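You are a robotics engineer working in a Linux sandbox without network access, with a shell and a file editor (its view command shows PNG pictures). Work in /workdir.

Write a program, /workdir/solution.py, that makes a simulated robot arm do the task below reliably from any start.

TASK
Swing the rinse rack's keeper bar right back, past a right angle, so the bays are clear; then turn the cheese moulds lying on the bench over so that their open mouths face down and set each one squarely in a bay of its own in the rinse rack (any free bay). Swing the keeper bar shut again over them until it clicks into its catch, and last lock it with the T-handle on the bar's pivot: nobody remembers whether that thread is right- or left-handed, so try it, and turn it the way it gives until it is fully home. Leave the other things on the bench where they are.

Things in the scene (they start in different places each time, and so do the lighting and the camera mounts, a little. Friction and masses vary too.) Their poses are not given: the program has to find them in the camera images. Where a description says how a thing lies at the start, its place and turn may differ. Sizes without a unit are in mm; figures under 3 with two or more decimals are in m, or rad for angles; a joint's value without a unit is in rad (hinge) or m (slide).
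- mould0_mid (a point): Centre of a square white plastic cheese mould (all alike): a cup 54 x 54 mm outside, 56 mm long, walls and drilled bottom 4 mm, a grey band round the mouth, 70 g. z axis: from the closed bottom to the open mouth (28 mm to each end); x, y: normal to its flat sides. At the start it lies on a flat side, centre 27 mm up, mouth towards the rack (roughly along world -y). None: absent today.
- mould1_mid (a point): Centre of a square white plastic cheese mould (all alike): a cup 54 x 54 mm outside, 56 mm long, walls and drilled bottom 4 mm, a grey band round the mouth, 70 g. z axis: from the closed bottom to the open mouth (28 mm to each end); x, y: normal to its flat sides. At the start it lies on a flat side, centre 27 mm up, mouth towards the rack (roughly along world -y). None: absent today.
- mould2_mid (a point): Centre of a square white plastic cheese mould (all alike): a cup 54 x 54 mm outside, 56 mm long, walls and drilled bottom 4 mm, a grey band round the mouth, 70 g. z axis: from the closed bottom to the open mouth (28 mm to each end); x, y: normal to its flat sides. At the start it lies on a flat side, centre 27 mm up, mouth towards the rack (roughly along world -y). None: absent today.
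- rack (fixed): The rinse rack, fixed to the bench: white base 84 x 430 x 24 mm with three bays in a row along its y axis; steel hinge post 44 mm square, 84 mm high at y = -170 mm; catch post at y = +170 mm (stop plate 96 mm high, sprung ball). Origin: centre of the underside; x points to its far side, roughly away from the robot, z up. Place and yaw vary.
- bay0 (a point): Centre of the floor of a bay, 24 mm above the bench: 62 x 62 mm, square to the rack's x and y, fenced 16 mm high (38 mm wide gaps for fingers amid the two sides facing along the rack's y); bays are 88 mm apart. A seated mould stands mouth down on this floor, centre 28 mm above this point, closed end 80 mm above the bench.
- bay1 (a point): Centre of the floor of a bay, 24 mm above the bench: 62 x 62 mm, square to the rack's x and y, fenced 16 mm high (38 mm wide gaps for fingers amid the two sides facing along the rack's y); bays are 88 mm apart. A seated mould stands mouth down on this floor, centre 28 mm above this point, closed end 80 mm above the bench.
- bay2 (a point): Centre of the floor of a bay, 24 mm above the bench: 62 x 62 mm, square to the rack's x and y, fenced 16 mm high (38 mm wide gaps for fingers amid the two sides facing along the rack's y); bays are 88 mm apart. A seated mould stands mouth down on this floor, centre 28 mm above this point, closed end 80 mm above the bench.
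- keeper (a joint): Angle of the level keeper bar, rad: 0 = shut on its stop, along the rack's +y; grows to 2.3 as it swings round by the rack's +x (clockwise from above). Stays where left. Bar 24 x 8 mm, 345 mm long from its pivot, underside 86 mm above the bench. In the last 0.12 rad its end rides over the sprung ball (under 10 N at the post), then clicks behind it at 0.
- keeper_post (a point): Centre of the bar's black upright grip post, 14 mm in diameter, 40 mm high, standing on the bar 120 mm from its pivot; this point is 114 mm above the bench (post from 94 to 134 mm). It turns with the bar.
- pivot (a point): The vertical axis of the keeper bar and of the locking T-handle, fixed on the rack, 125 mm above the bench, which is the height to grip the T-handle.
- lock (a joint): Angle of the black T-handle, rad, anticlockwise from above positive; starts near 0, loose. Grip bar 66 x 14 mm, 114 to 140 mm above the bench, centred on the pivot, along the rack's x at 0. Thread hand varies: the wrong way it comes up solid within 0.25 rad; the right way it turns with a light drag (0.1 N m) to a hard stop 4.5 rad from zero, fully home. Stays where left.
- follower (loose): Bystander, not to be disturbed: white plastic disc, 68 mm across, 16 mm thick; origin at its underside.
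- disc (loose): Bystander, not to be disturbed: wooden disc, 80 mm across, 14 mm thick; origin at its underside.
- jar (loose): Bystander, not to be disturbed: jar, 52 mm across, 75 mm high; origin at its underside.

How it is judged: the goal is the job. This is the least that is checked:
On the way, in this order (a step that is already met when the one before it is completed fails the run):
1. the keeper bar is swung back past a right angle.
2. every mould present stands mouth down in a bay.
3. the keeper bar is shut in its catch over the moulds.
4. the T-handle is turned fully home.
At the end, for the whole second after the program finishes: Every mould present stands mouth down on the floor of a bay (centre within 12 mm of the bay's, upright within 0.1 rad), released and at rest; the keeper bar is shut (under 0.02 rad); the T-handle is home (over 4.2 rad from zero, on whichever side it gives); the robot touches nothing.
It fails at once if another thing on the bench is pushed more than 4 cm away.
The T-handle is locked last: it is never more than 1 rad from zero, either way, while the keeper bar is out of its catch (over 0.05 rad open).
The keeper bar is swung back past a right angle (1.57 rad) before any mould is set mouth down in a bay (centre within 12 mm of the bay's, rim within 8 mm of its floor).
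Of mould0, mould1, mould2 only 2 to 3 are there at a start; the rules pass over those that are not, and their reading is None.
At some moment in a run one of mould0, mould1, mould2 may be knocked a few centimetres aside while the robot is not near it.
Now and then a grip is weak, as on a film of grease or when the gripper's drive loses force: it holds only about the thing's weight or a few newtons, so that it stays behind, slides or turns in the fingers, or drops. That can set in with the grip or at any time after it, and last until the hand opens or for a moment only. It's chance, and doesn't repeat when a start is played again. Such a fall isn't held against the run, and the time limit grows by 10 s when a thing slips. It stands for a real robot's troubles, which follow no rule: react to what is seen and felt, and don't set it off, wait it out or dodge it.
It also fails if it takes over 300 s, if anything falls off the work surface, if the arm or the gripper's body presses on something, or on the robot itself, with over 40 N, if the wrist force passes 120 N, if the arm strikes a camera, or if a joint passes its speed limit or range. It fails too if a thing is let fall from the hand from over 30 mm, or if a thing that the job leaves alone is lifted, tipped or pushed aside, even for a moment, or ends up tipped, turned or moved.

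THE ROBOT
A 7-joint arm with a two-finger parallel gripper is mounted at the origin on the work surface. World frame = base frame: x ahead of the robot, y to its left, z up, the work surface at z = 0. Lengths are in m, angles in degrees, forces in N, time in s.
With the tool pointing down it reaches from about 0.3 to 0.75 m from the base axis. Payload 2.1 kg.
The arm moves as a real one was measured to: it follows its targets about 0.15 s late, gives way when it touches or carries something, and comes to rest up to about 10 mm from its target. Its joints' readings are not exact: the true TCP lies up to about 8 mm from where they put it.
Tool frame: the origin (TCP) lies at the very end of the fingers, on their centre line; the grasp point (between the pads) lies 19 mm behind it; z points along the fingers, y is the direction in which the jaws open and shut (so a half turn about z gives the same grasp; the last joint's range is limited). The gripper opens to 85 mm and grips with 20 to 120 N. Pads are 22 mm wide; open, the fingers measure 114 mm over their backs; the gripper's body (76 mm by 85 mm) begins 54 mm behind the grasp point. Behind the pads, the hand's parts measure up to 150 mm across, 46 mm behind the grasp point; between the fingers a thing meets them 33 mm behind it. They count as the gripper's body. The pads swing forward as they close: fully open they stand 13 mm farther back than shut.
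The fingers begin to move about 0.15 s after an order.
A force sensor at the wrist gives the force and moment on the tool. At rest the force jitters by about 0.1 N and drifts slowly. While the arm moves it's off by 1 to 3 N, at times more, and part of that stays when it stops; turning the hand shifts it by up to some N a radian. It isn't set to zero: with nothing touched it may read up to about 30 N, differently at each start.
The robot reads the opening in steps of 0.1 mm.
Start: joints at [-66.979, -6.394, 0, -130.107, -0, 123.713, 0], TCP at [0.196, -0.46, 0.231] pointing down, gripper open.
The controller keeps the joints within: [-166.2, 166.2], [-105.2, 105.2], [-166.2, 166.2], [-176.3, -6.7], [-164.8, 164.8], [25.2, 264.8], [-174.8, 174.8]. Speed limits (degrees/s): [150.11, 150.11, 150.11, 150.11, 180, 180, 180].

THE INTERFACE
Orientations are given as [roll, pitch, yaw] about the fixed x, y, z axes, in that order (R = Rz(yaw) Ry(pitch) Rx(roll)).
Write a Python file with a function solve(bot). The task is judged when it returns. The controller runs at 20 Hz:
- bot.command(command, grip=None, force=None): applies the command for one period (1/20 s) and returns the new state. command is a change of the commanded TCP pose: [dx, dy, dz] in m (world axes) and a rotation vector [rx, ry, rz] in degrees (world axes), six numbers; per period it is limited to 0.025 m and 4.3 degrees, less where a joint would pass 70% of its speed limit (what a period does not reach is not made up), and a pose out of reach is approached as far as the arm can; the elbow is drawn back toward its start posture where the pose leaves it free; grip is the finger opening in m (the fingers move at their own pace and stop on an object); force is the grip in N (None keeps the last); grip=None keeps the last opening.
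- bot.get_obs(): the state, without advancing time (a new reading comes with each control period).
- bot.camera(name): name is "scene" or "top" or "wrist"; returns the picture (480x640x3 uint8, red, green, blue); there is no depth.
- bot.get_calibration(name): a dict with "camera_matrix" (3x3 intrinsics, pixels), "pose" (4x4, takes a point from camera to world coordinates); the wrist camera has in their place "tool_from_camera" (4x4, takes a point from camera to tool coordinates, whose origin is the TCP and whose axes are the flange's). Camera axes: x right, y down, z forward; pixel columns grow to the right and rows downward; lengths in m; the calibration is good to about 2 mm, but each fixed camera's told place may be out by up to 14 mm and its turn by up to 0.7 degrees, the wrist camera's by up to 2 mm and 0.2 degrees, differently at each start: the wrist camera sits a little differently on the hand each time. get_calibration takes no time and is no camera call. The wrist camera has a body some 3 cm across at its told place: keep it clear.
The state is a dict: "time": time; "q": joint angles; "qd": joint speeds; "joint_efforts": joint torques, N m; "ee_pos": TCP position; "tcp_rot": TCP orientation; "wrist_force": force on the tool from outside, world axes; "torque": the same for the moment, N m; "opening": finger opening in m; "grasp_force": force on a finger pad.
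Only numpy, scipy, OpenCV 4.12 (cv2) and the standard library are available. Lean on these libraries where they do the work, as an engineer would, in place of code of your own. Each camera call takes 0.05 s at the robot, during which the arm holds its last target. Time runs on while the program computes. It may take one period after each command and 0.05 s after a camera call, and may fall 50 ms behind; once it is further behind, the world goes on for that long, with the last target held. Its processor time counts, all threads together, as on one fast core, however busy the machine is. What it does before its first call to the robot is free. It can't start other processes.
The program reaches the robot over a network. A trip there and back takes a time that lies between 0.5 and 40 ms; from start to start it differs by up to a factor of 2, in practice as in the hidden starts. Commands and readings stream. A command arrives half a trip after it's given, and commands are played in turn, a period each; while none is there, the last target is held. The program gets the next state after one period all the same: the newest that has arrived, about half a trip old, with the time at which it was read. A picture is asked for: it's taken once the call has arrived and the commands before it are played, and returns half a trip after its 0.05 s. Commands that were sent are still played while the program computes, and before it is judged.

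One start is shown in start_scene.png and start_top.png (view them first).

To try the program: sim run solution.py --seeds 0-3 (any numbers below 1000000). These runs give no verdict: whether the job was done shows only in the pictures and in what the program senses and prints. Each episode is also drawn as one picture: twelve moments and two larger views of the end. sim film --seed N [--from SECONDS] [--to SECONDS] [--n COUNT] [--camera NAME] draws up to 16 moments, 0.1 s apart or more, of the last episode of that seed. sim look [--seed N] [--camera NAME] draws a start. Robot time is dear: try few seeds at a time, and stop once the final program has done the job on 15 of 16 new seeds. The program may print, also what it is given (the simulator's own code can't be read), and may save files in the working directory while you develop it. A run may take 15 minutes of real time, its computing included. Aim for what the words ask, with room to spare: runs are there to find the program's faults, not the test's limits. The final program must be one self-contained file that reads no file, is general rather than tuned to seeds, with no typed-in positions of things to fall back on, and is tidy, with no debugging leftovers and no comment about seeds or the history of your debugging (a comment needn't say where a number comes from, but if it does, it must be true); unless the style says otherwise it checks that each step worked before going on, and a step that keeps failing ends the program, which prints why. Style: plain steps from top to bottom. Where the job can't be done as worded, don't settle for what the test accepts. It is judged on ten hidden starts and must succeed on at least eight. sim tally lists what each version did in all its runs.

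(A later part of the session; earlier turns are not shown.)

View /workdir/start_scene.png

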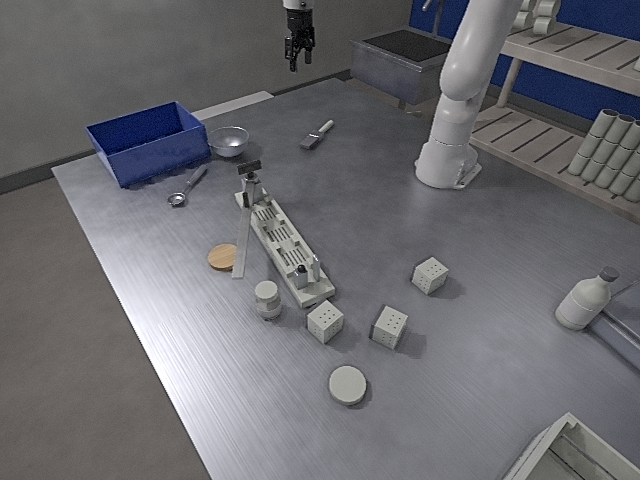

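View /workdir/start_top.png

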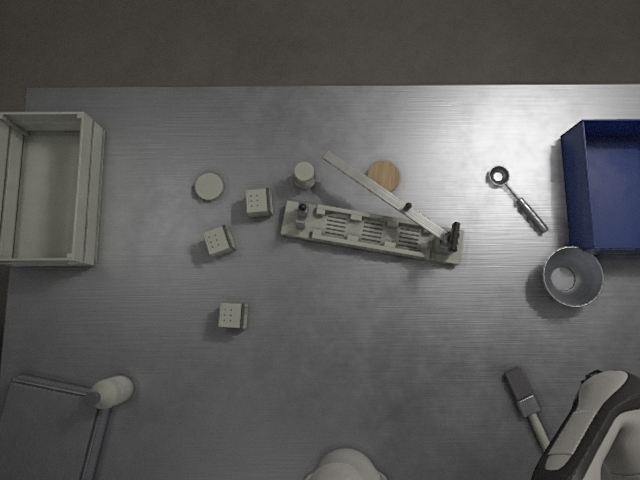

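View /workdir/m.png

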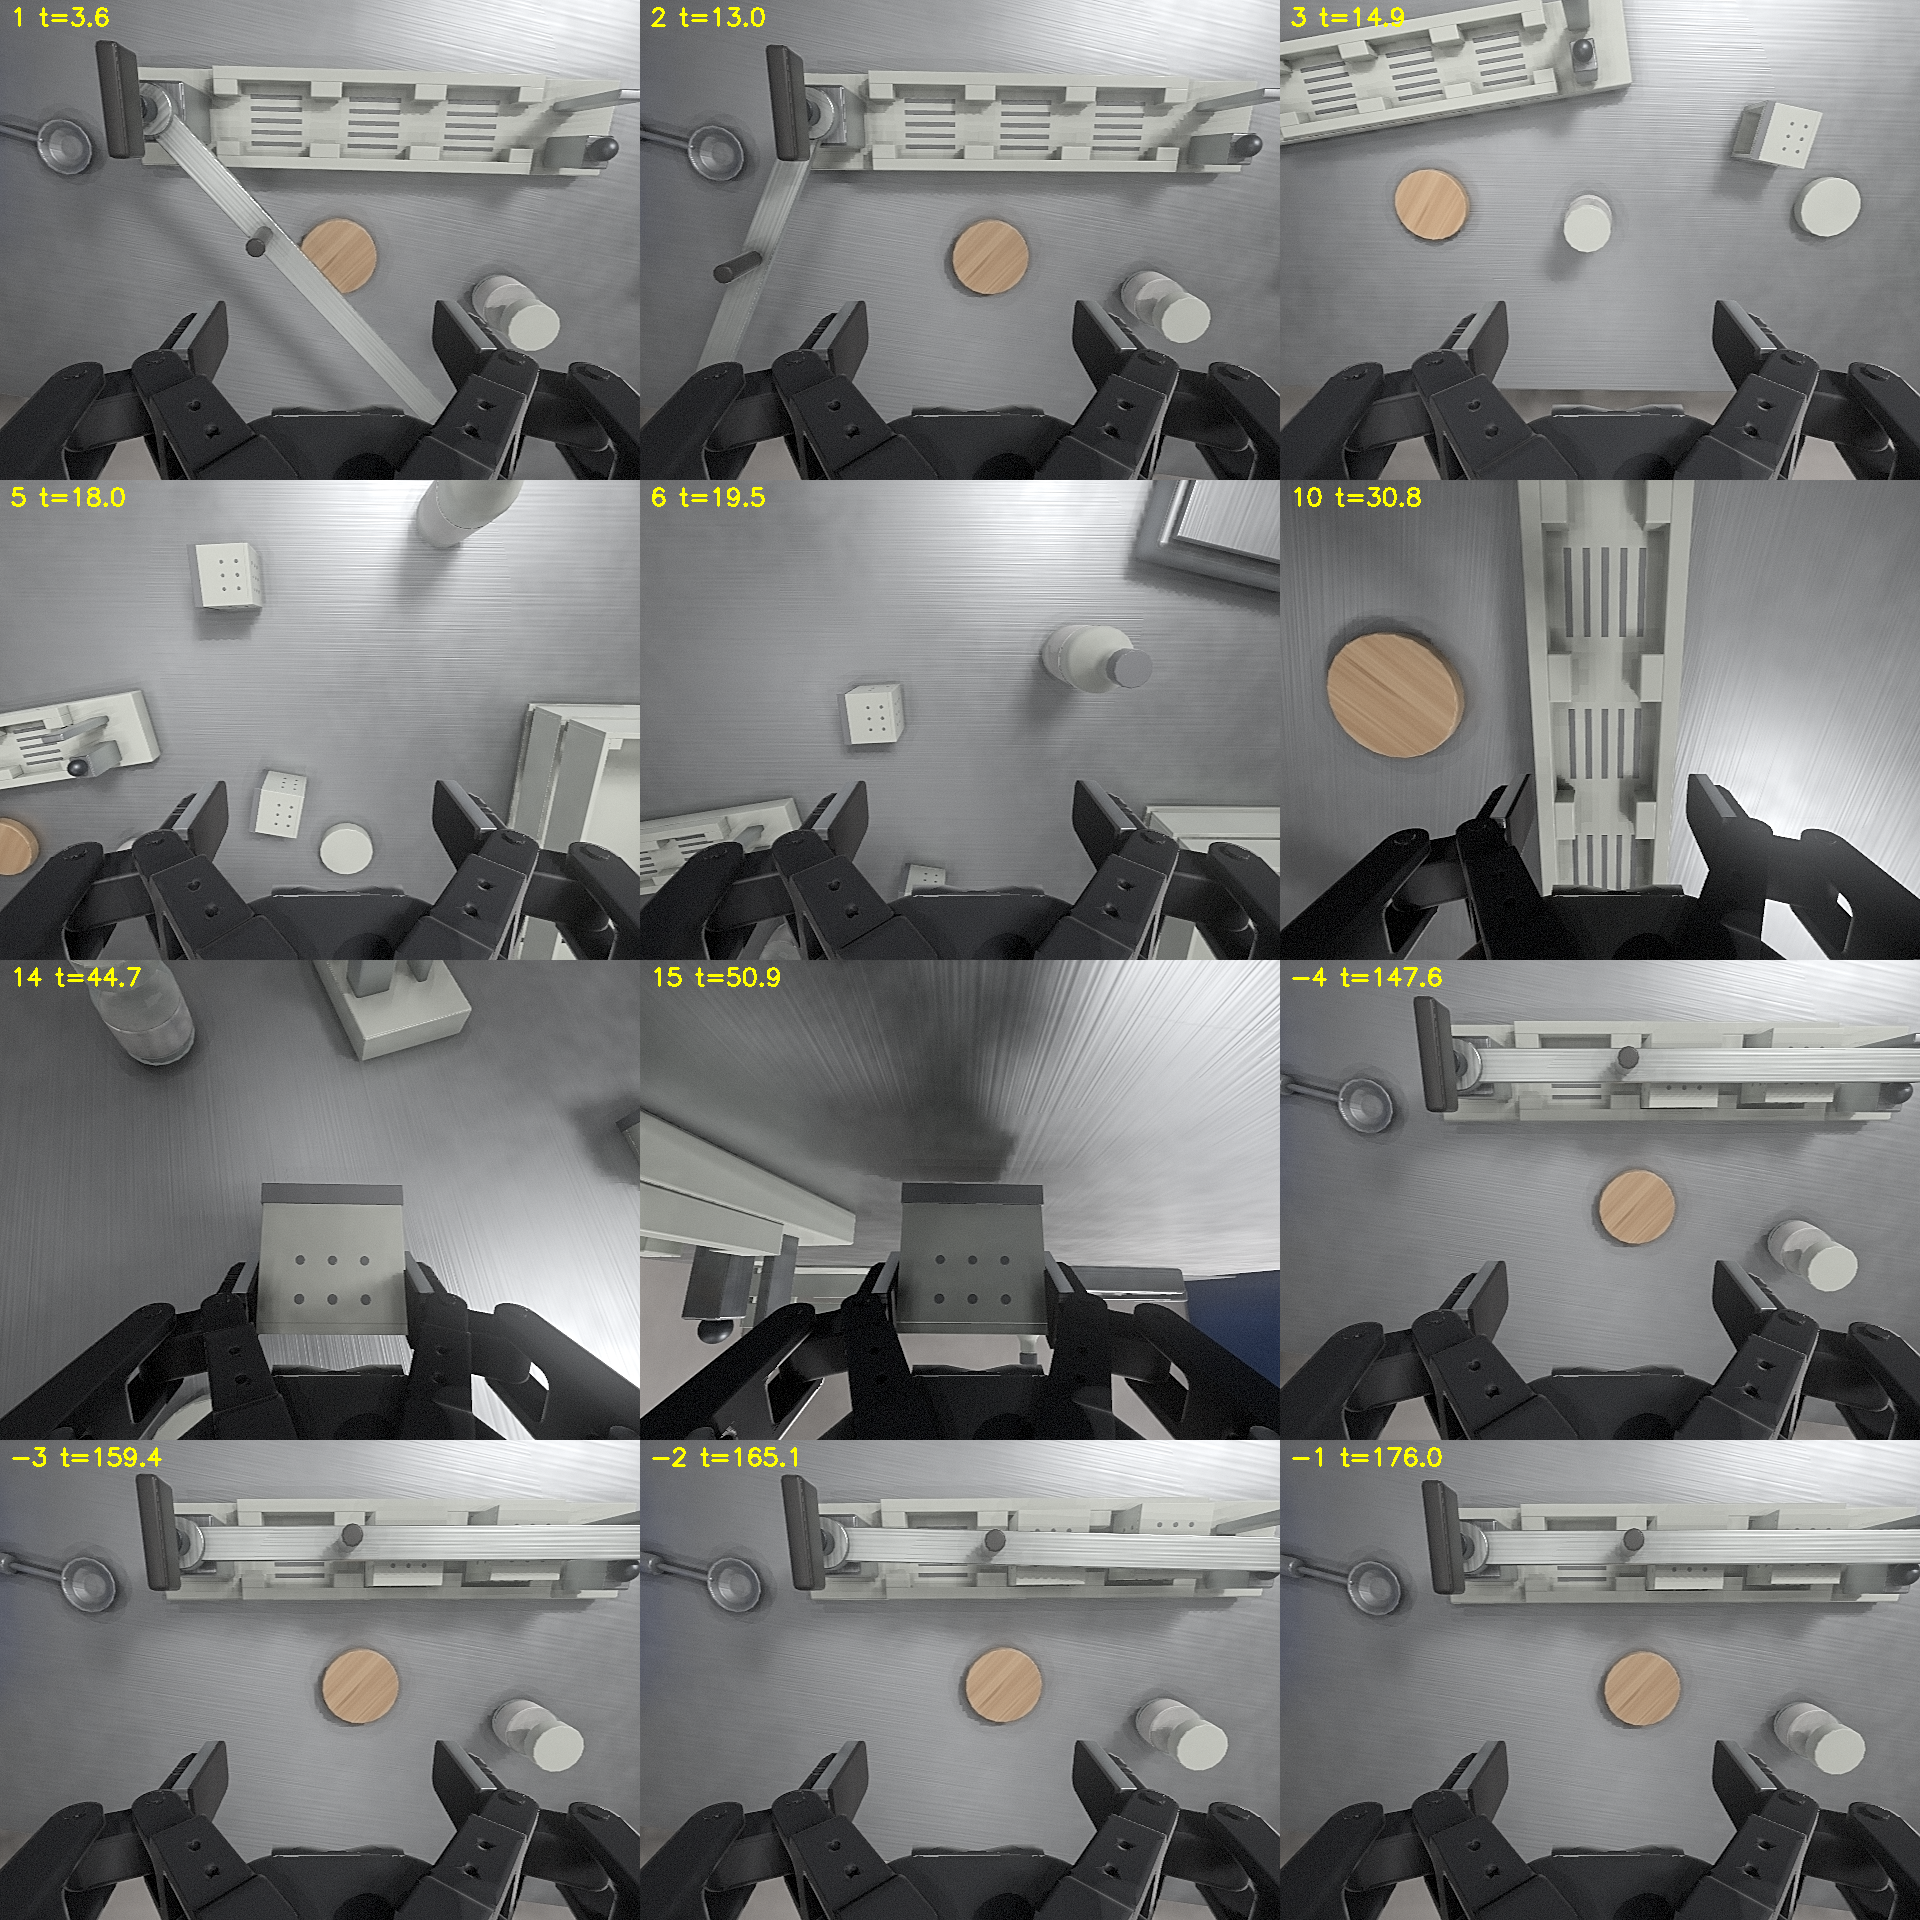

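```bash
cd /workdir; cat > ident.py <<'E'
from kin import *
import sys
cal,shots,log=pickle.load(open(sys.argv[1],'rb'))
T=T_of(log[0][2]);p=T[:3,3].copy();R=Rot.from_matrix(T[:3,:3])
E=[];Q=[];V=[];t=[]
for c,g,o in log:
    p=p+c[:3];R=Rot.from_rotvec(c[3:],degrees=True)*R
    q=np.radians(o['q']);F=fk(q);z=F[:,:3,2];J=np.c_[np.cross(z,F[-1,:3,3]-F[:,:3,3]),z].T;J[:,2]=0
    e=np.r_[p-o['ee_pos'],(R*Rot.from_euler('xyz',o['tcp_rot'],degrees=True).inv()).as_rotvec()]
    E.append(np.degrees(np.linalg.pinv(J)@e));Q.append(o['q']);V.append(o['qd']);t.append(o['time'])
E,Q,V,t=map(np.array,(E,Q,V,t))
V=np.gradient(Q,axis=0)/.05
im=np.full((1200,1800,3),255,np.uint8)
m=(t>float(sys.argv[2]))&(t<float(sys.argv[3]))
for k,j in enumerate((0,1,3,4,5,6)):
    cx,cy=300+600*(k%3),300+600*(k//3)
    cv2.line(im,(cx-280,cy),(cx+280,cy),(0,0,0));cv2.line(im,(cx,cy-280),(cx,cy+280),(0,0,0));cv2.putText(im,'q%d'%(j+1),(cx-280,cy-260),0,1,(0,0,0))
    for y in (-2,-1,1,2): cv2.line(im,(cx-280,cy+100*y),(cx+280,cy+100*y),(200,200,200))
    for v,e in zip(V[m,j],E[m,j]):
        if abs(v)<10 and abs(e)<2.8: cv2.circle(im,(int(cx+v*28),int(cy-e*100)),2,(200,0,0),-1)
cv2.imwrite('m.png',im)
np.set_printoptions(precision=2)
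for i in np.flatnonzero((t>67)&(t<76))[::3]: print(round(t[i],2),E[i],Q[i])
E
python3 ident.py d/run_1028.pkl 3 120
```

View /workdir/m.png

```text
67.04 [-0.4   2.16  0.    3.18  2.12 -3.22 -3.9 ] [   2.63   11.35   -1.24 -129.34    0.89  141.51  -98.1 ]
67.19 [-0.43  1.78  0.    2.37  2.15 -2.39 -3.29] [   2.61   13.04   -1.25 -127.48    0.89  140.48  -99.1 ]
67.34 [-0.47  1.59  0.    1.61  2.23 -1.33 -2.68] [   2.6    13.92   -1.25 -126.51    0.89  139.87  -99.68]
67.49 [-0.45  0.84  0.    0.94  2.31 -0.79 -2.25] [   2.54   14.79   -1.25 -126.04    0.93  139.85  -99.88]
67.64 [-0.38  0.3  -0.    0.62  2.23 -0.6  -2.15] [   2.47   15.29   -1.25 -125.84    1.04  139.85  -99.89]
67.88 [-0.33  0.17 -0.    0.39  2.14 -0.33 -2.06] [   2.44   15.32   -1.25 -125.79    1.13  139.85  -99.88]
68.03 [-0.29  0.14  0.   -0.22  2.13  0.8  -1.77] [   2.44   15.32   -1.25 -125.79    1.14  139.85  -99.89]
68.18 [-0.24  0.3   0.   -0.87  2.07  2.2  -1.47] [   2.44   15.34   -1.25 -125.79    1.2   139.85  -99.89]
68.32 [-0.19  0.15 -0.   -1.28  1.97  3.26 -1.18] [   2.44   15.52   -1.25 -125.98    1.26  140.03  -99.89]
68.47 [-0.13 -0.08 -0.   -1.26  1.93  3.28 -0.93] [   2.44   15.77   -1.24 -126.44    1.28  141.09  -99.89]
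68.62 [-0.1  -0.22 -0.   -1.01  1.87  2.67 -0.66] [   2.44   15.84   -1.22 -126.88    1.29  142.22  -99.89]
68.78 [-0.1  -0.31 -0.   -0.81  1.79  1.96 -0.36] [   2.44   15.85   -1.18 -127.08    1.29  142.91  -99.89]
68.92 [-0.1  -0.41  0.   -0.73  1.68  1.45 -0.1 ] [   2.44   15.85   -1.17 -127.1     1.28  143.1   -99.83]
69.08 [-0.11 -0.51  0.   -0.66  1.56  1.09 -0.04] [   2.44   15.84   -1.15 -127.1     1.29  143.1   -99.62]
69.22 [-0.12 -0.62  0.   -0.6   1.45  0.72 -0.12] [   2.44   15.85   -1.15 -127.1     1.28  143.1   -99.4 ]
69.38 [-0.12 -0.72 -0.   -0.53  1.34  0.36 -0.21] [   2.44   15.85   -1.15 -127.1     1.29  143.1   -99.27]
69.53 [-0.13 -0.83  0.   -0.47  1.23 -0.01 -0.26] [   2.44   15.85   -1.14 -127.1     1.28  143.1   -99.23]
69.68 [-0.15 -0.94 -0.   -0.4   1.12 -0.38 -0.29] [   2.44   15.85   -1.13 -127.1     1.28  143.1   -99.23]
69.82 [-0.16 -1.04  0.   -0.35  1.   -0.75 -0.32] [   2.44   15.85   -1.13 -127.09    1.28  143.1   -99.24]
69.97 [-0.18 -1.14  0.   -0.34  0.89 -1.11 -0.34] [   2.44   15.84   -1.13 -127.04    1.29  143.1   -99.24]
70.12 [-0.2  -1.18  0.   -0.32  0.77 -1.49 -0.36] [   2.44   15.79   -1.13 -127.03    1.29  143.11  -99.24]
70.28 [-0.21 -1.18 -0.   -0.29  0.66 -1.85 -0.39] [   2.43   15.73   -1.13 -127.03    1.28  143.1   -99.24]
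70.42 [-0.22 -1.17 -0.   -0.26  0.54 -2.   -0.41] [   2.44   15.69   -1.13 -127.03    1.29  142.9   -99.24]
70.58 [-0.24 -0.98 -0.   -0.24  0.43 -1.72 -0.44] [   2.44   15.64   -1.13 -127.03    1.29  142.6   -99.23]
70.72 [-0.25 -0.55 -0.   -0.25  0.34 -1.13 -0.49] [   2.44   15.63   -1.13 -127.03    1.29  142.39  -99.24]
70.88 [-0.26  0.14 -0.   -0.28  0.27 -0.25 -0.55] [   2.43   15.64   -1.13 -127.04    1.28  142.31  -99.24]
71.03 [-0.26  1.05 -0.   -0.1   0.22  0.83 -0.62] [   2.44   15.67   -1.13 -127.25    1.28  142.31  -99.24]
71.18 [-0.26  1.7   0.    0.11  0.17  2.23 -0.7 ] [   2.43   16.19   -1.13 -127.36    1.29  142.31  -99.24]
71.32 [-0.26  0.22  0.   -0.11  0.23  0.06 -0.57] [   2.44   16.46   -1.13 -127.27    1.28  142.38  -99.23]
71.47 [-0.26  0.16  0.   -0.13  0.22  0.   -0.57] [   2.44   16.46   -1.13 -127.26    1.29  142.38  -99.23]
71.62 [-0.26 -0.26  0.   -0.13  0.2  -0.46 -0.54] [   2.43   16.45   -1.13 -127.26    1.28  142.38  -99.24]
71.78 [-0.27 -0.9   0.   -0.12  0.16 -1.16 -0.51] [   2.43   16.44   -1.13 -127.26    1.29  142.39  -99.24]
71.92 [-0.27 -1.42 -0.   -0.17  0.13 -1.71 -0.48] [   2.43   16.44   -1.13 -127.22    1.29  142.39  -99.23]
72.08 [-0.28 -1.66  0.   -0.3   0.11 -2.1  -0.46] [   2.44   16.3    -1.12 -127.09    1.28  142.35  -99.23]
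72.22 [-0.28 -1.19  0.   -0.32  0.11 -1.68 -0.46] [   2.44   15.85   -1.13 -127.06    1.28  141.92  -99.24]
72.38 [-0.28 -0.98 -0.   -0.31  0.11 -1.44 -0.46] [   2.44   15.64   -1.12 -127.06    1.29  141.68  -99.23]
72.61 [-0.39 -1.    0.   -0.28  0.63 -1.34 -1.01] [   2.43   15.63   -1.13 -127.06    1.29  141.63  -99.23]
72.76 [-0.58 -0.87  0.   -0.12  1.68 -0.95 -2.1 ] [   2.4    15.63   -1.13 -127.06    1.28  141.63  -99.24]
72.91 [-0.46 -0.83  0.   -0.09  2.38 -0.75 -2.85] [   2.09   15.64   -1.05 -127.      1.28  141.63  -99.24]
73.06 [-0.28 -0.74 -0.   -0.16  3.16 -0.46 -3.47] [   1.69   15.64   -0.84 -126.87    1.28  141.63  -99.45]
73.21 [-0.23 -0.62 -0.   -0.22  3.49 -0.15 -3.64] [   1.4    15.64   -0.56 -126.78    1.67  141.63  -99.95]
73.36 [-0.27 -0.5   0.   -0.25  3.16  0.16 -3.28] [   1.17   15.63   -0.26 -126.75    2.36  141.63 -100.62]
73.51 [-0.3  -0.38  0.   -0.27  2.62  0.47 -2.76] [   0.99   15.63   -0.04 -126.75    2.88  141.63 -101.1 ]
73.66 [-0.3  -0.27  0.   -0.29  2.21  0.79 -2.35] [   0.89   15.63    0.04 -126.75    3.06  141.63 -101.27]
73.81 [-0.28 -0.16  0.   -0.32  1.95  1.13 -2.08] [   0.87   15.64    0.05 -126.75    3.06  141.63 -101.27]
73.96 [-0.28 -0.05  0.   -0.35  1.69  1.46 -1.8 ] [   0.86   15.64    0.04 -126.75    3.06  141.63 -101.28]
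74.11 [-0.27  0.06  0.   -0.37  1.43  1.76 -1.53] [   0.86   15.63    0.04 -126.75    3.06  141.66 -101.28]
74.26 [-0.26  0.17  0.   -0.4   1.18  1.9  -1.27] [   0.87   15.63    0.04 -126.76    3.06  141.82 -101.28]
74.41 [-0.26  0.28  0.   -0.43  0.93  1.94 -0.99] [   0.87   15.64    0.05 -126.75    3.06  141.98 -101.28]
74.56 [-0.25  0.31 -0.   -0.45  0.67  1.92 -0.73] [   0.87   15.72    0.04 -126.75    3.06  142.13 -101.28]
74.71 [-0.24  0.19 -0.   -0.48  0.41  1.81 -0.45] [   0.87   15.87    0.04 -126.75    3.06  142.27 -101.28]
74.86 [-0.24  0.05 -0.   -0.5   0.15  1.71 -0.18] [   0.87   15.98    0.04 -126.75    3.06  142.34 -101.28]
75.01 [-0.24 -0.04  0.   -0.53 -0.12  1.65  0.1 ] [   0.87   15.99    0.04 -126.75    3.06  142.35 -101.28]
75.16 [-0.23  0.04 -0.   -0.57 -0.37  1.76  0.36] [   0.86   15.99    0.04 -126.75    3.07  142.35 -101.28]
75.31 [-0.22  0.36  0.   -0.64 -0.6   2.15  0.61] [   0.87   15.99    0.04 -126.75    3.06  142.35 -101.28]
75.46 [-0.21  0.83  0.   -0.64 -0.81  2.67  0.83] [   0.87   16.11    0.04 -126.83    3.06  142.51 -101.28]
75.61 [-0.19  1.07  0.   -0.51 -0.91  2.86  0.95] [   0.86   16.61    0.04 -126.97    2.96  143.1  -101.18]
75.76 [-0.17  1.01 -0.   -0.4  -0.84  2.74  0.9 ] [   0.87   17.39    0.04 -127.03    2.77  143.92 -100.99]
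75.91 [-0.15  0.84  0.   -0.34 -0.69  2.51  0.76] [   0.86   18.15    0.04 -127.03    2.63  144.74 -100.85]
```

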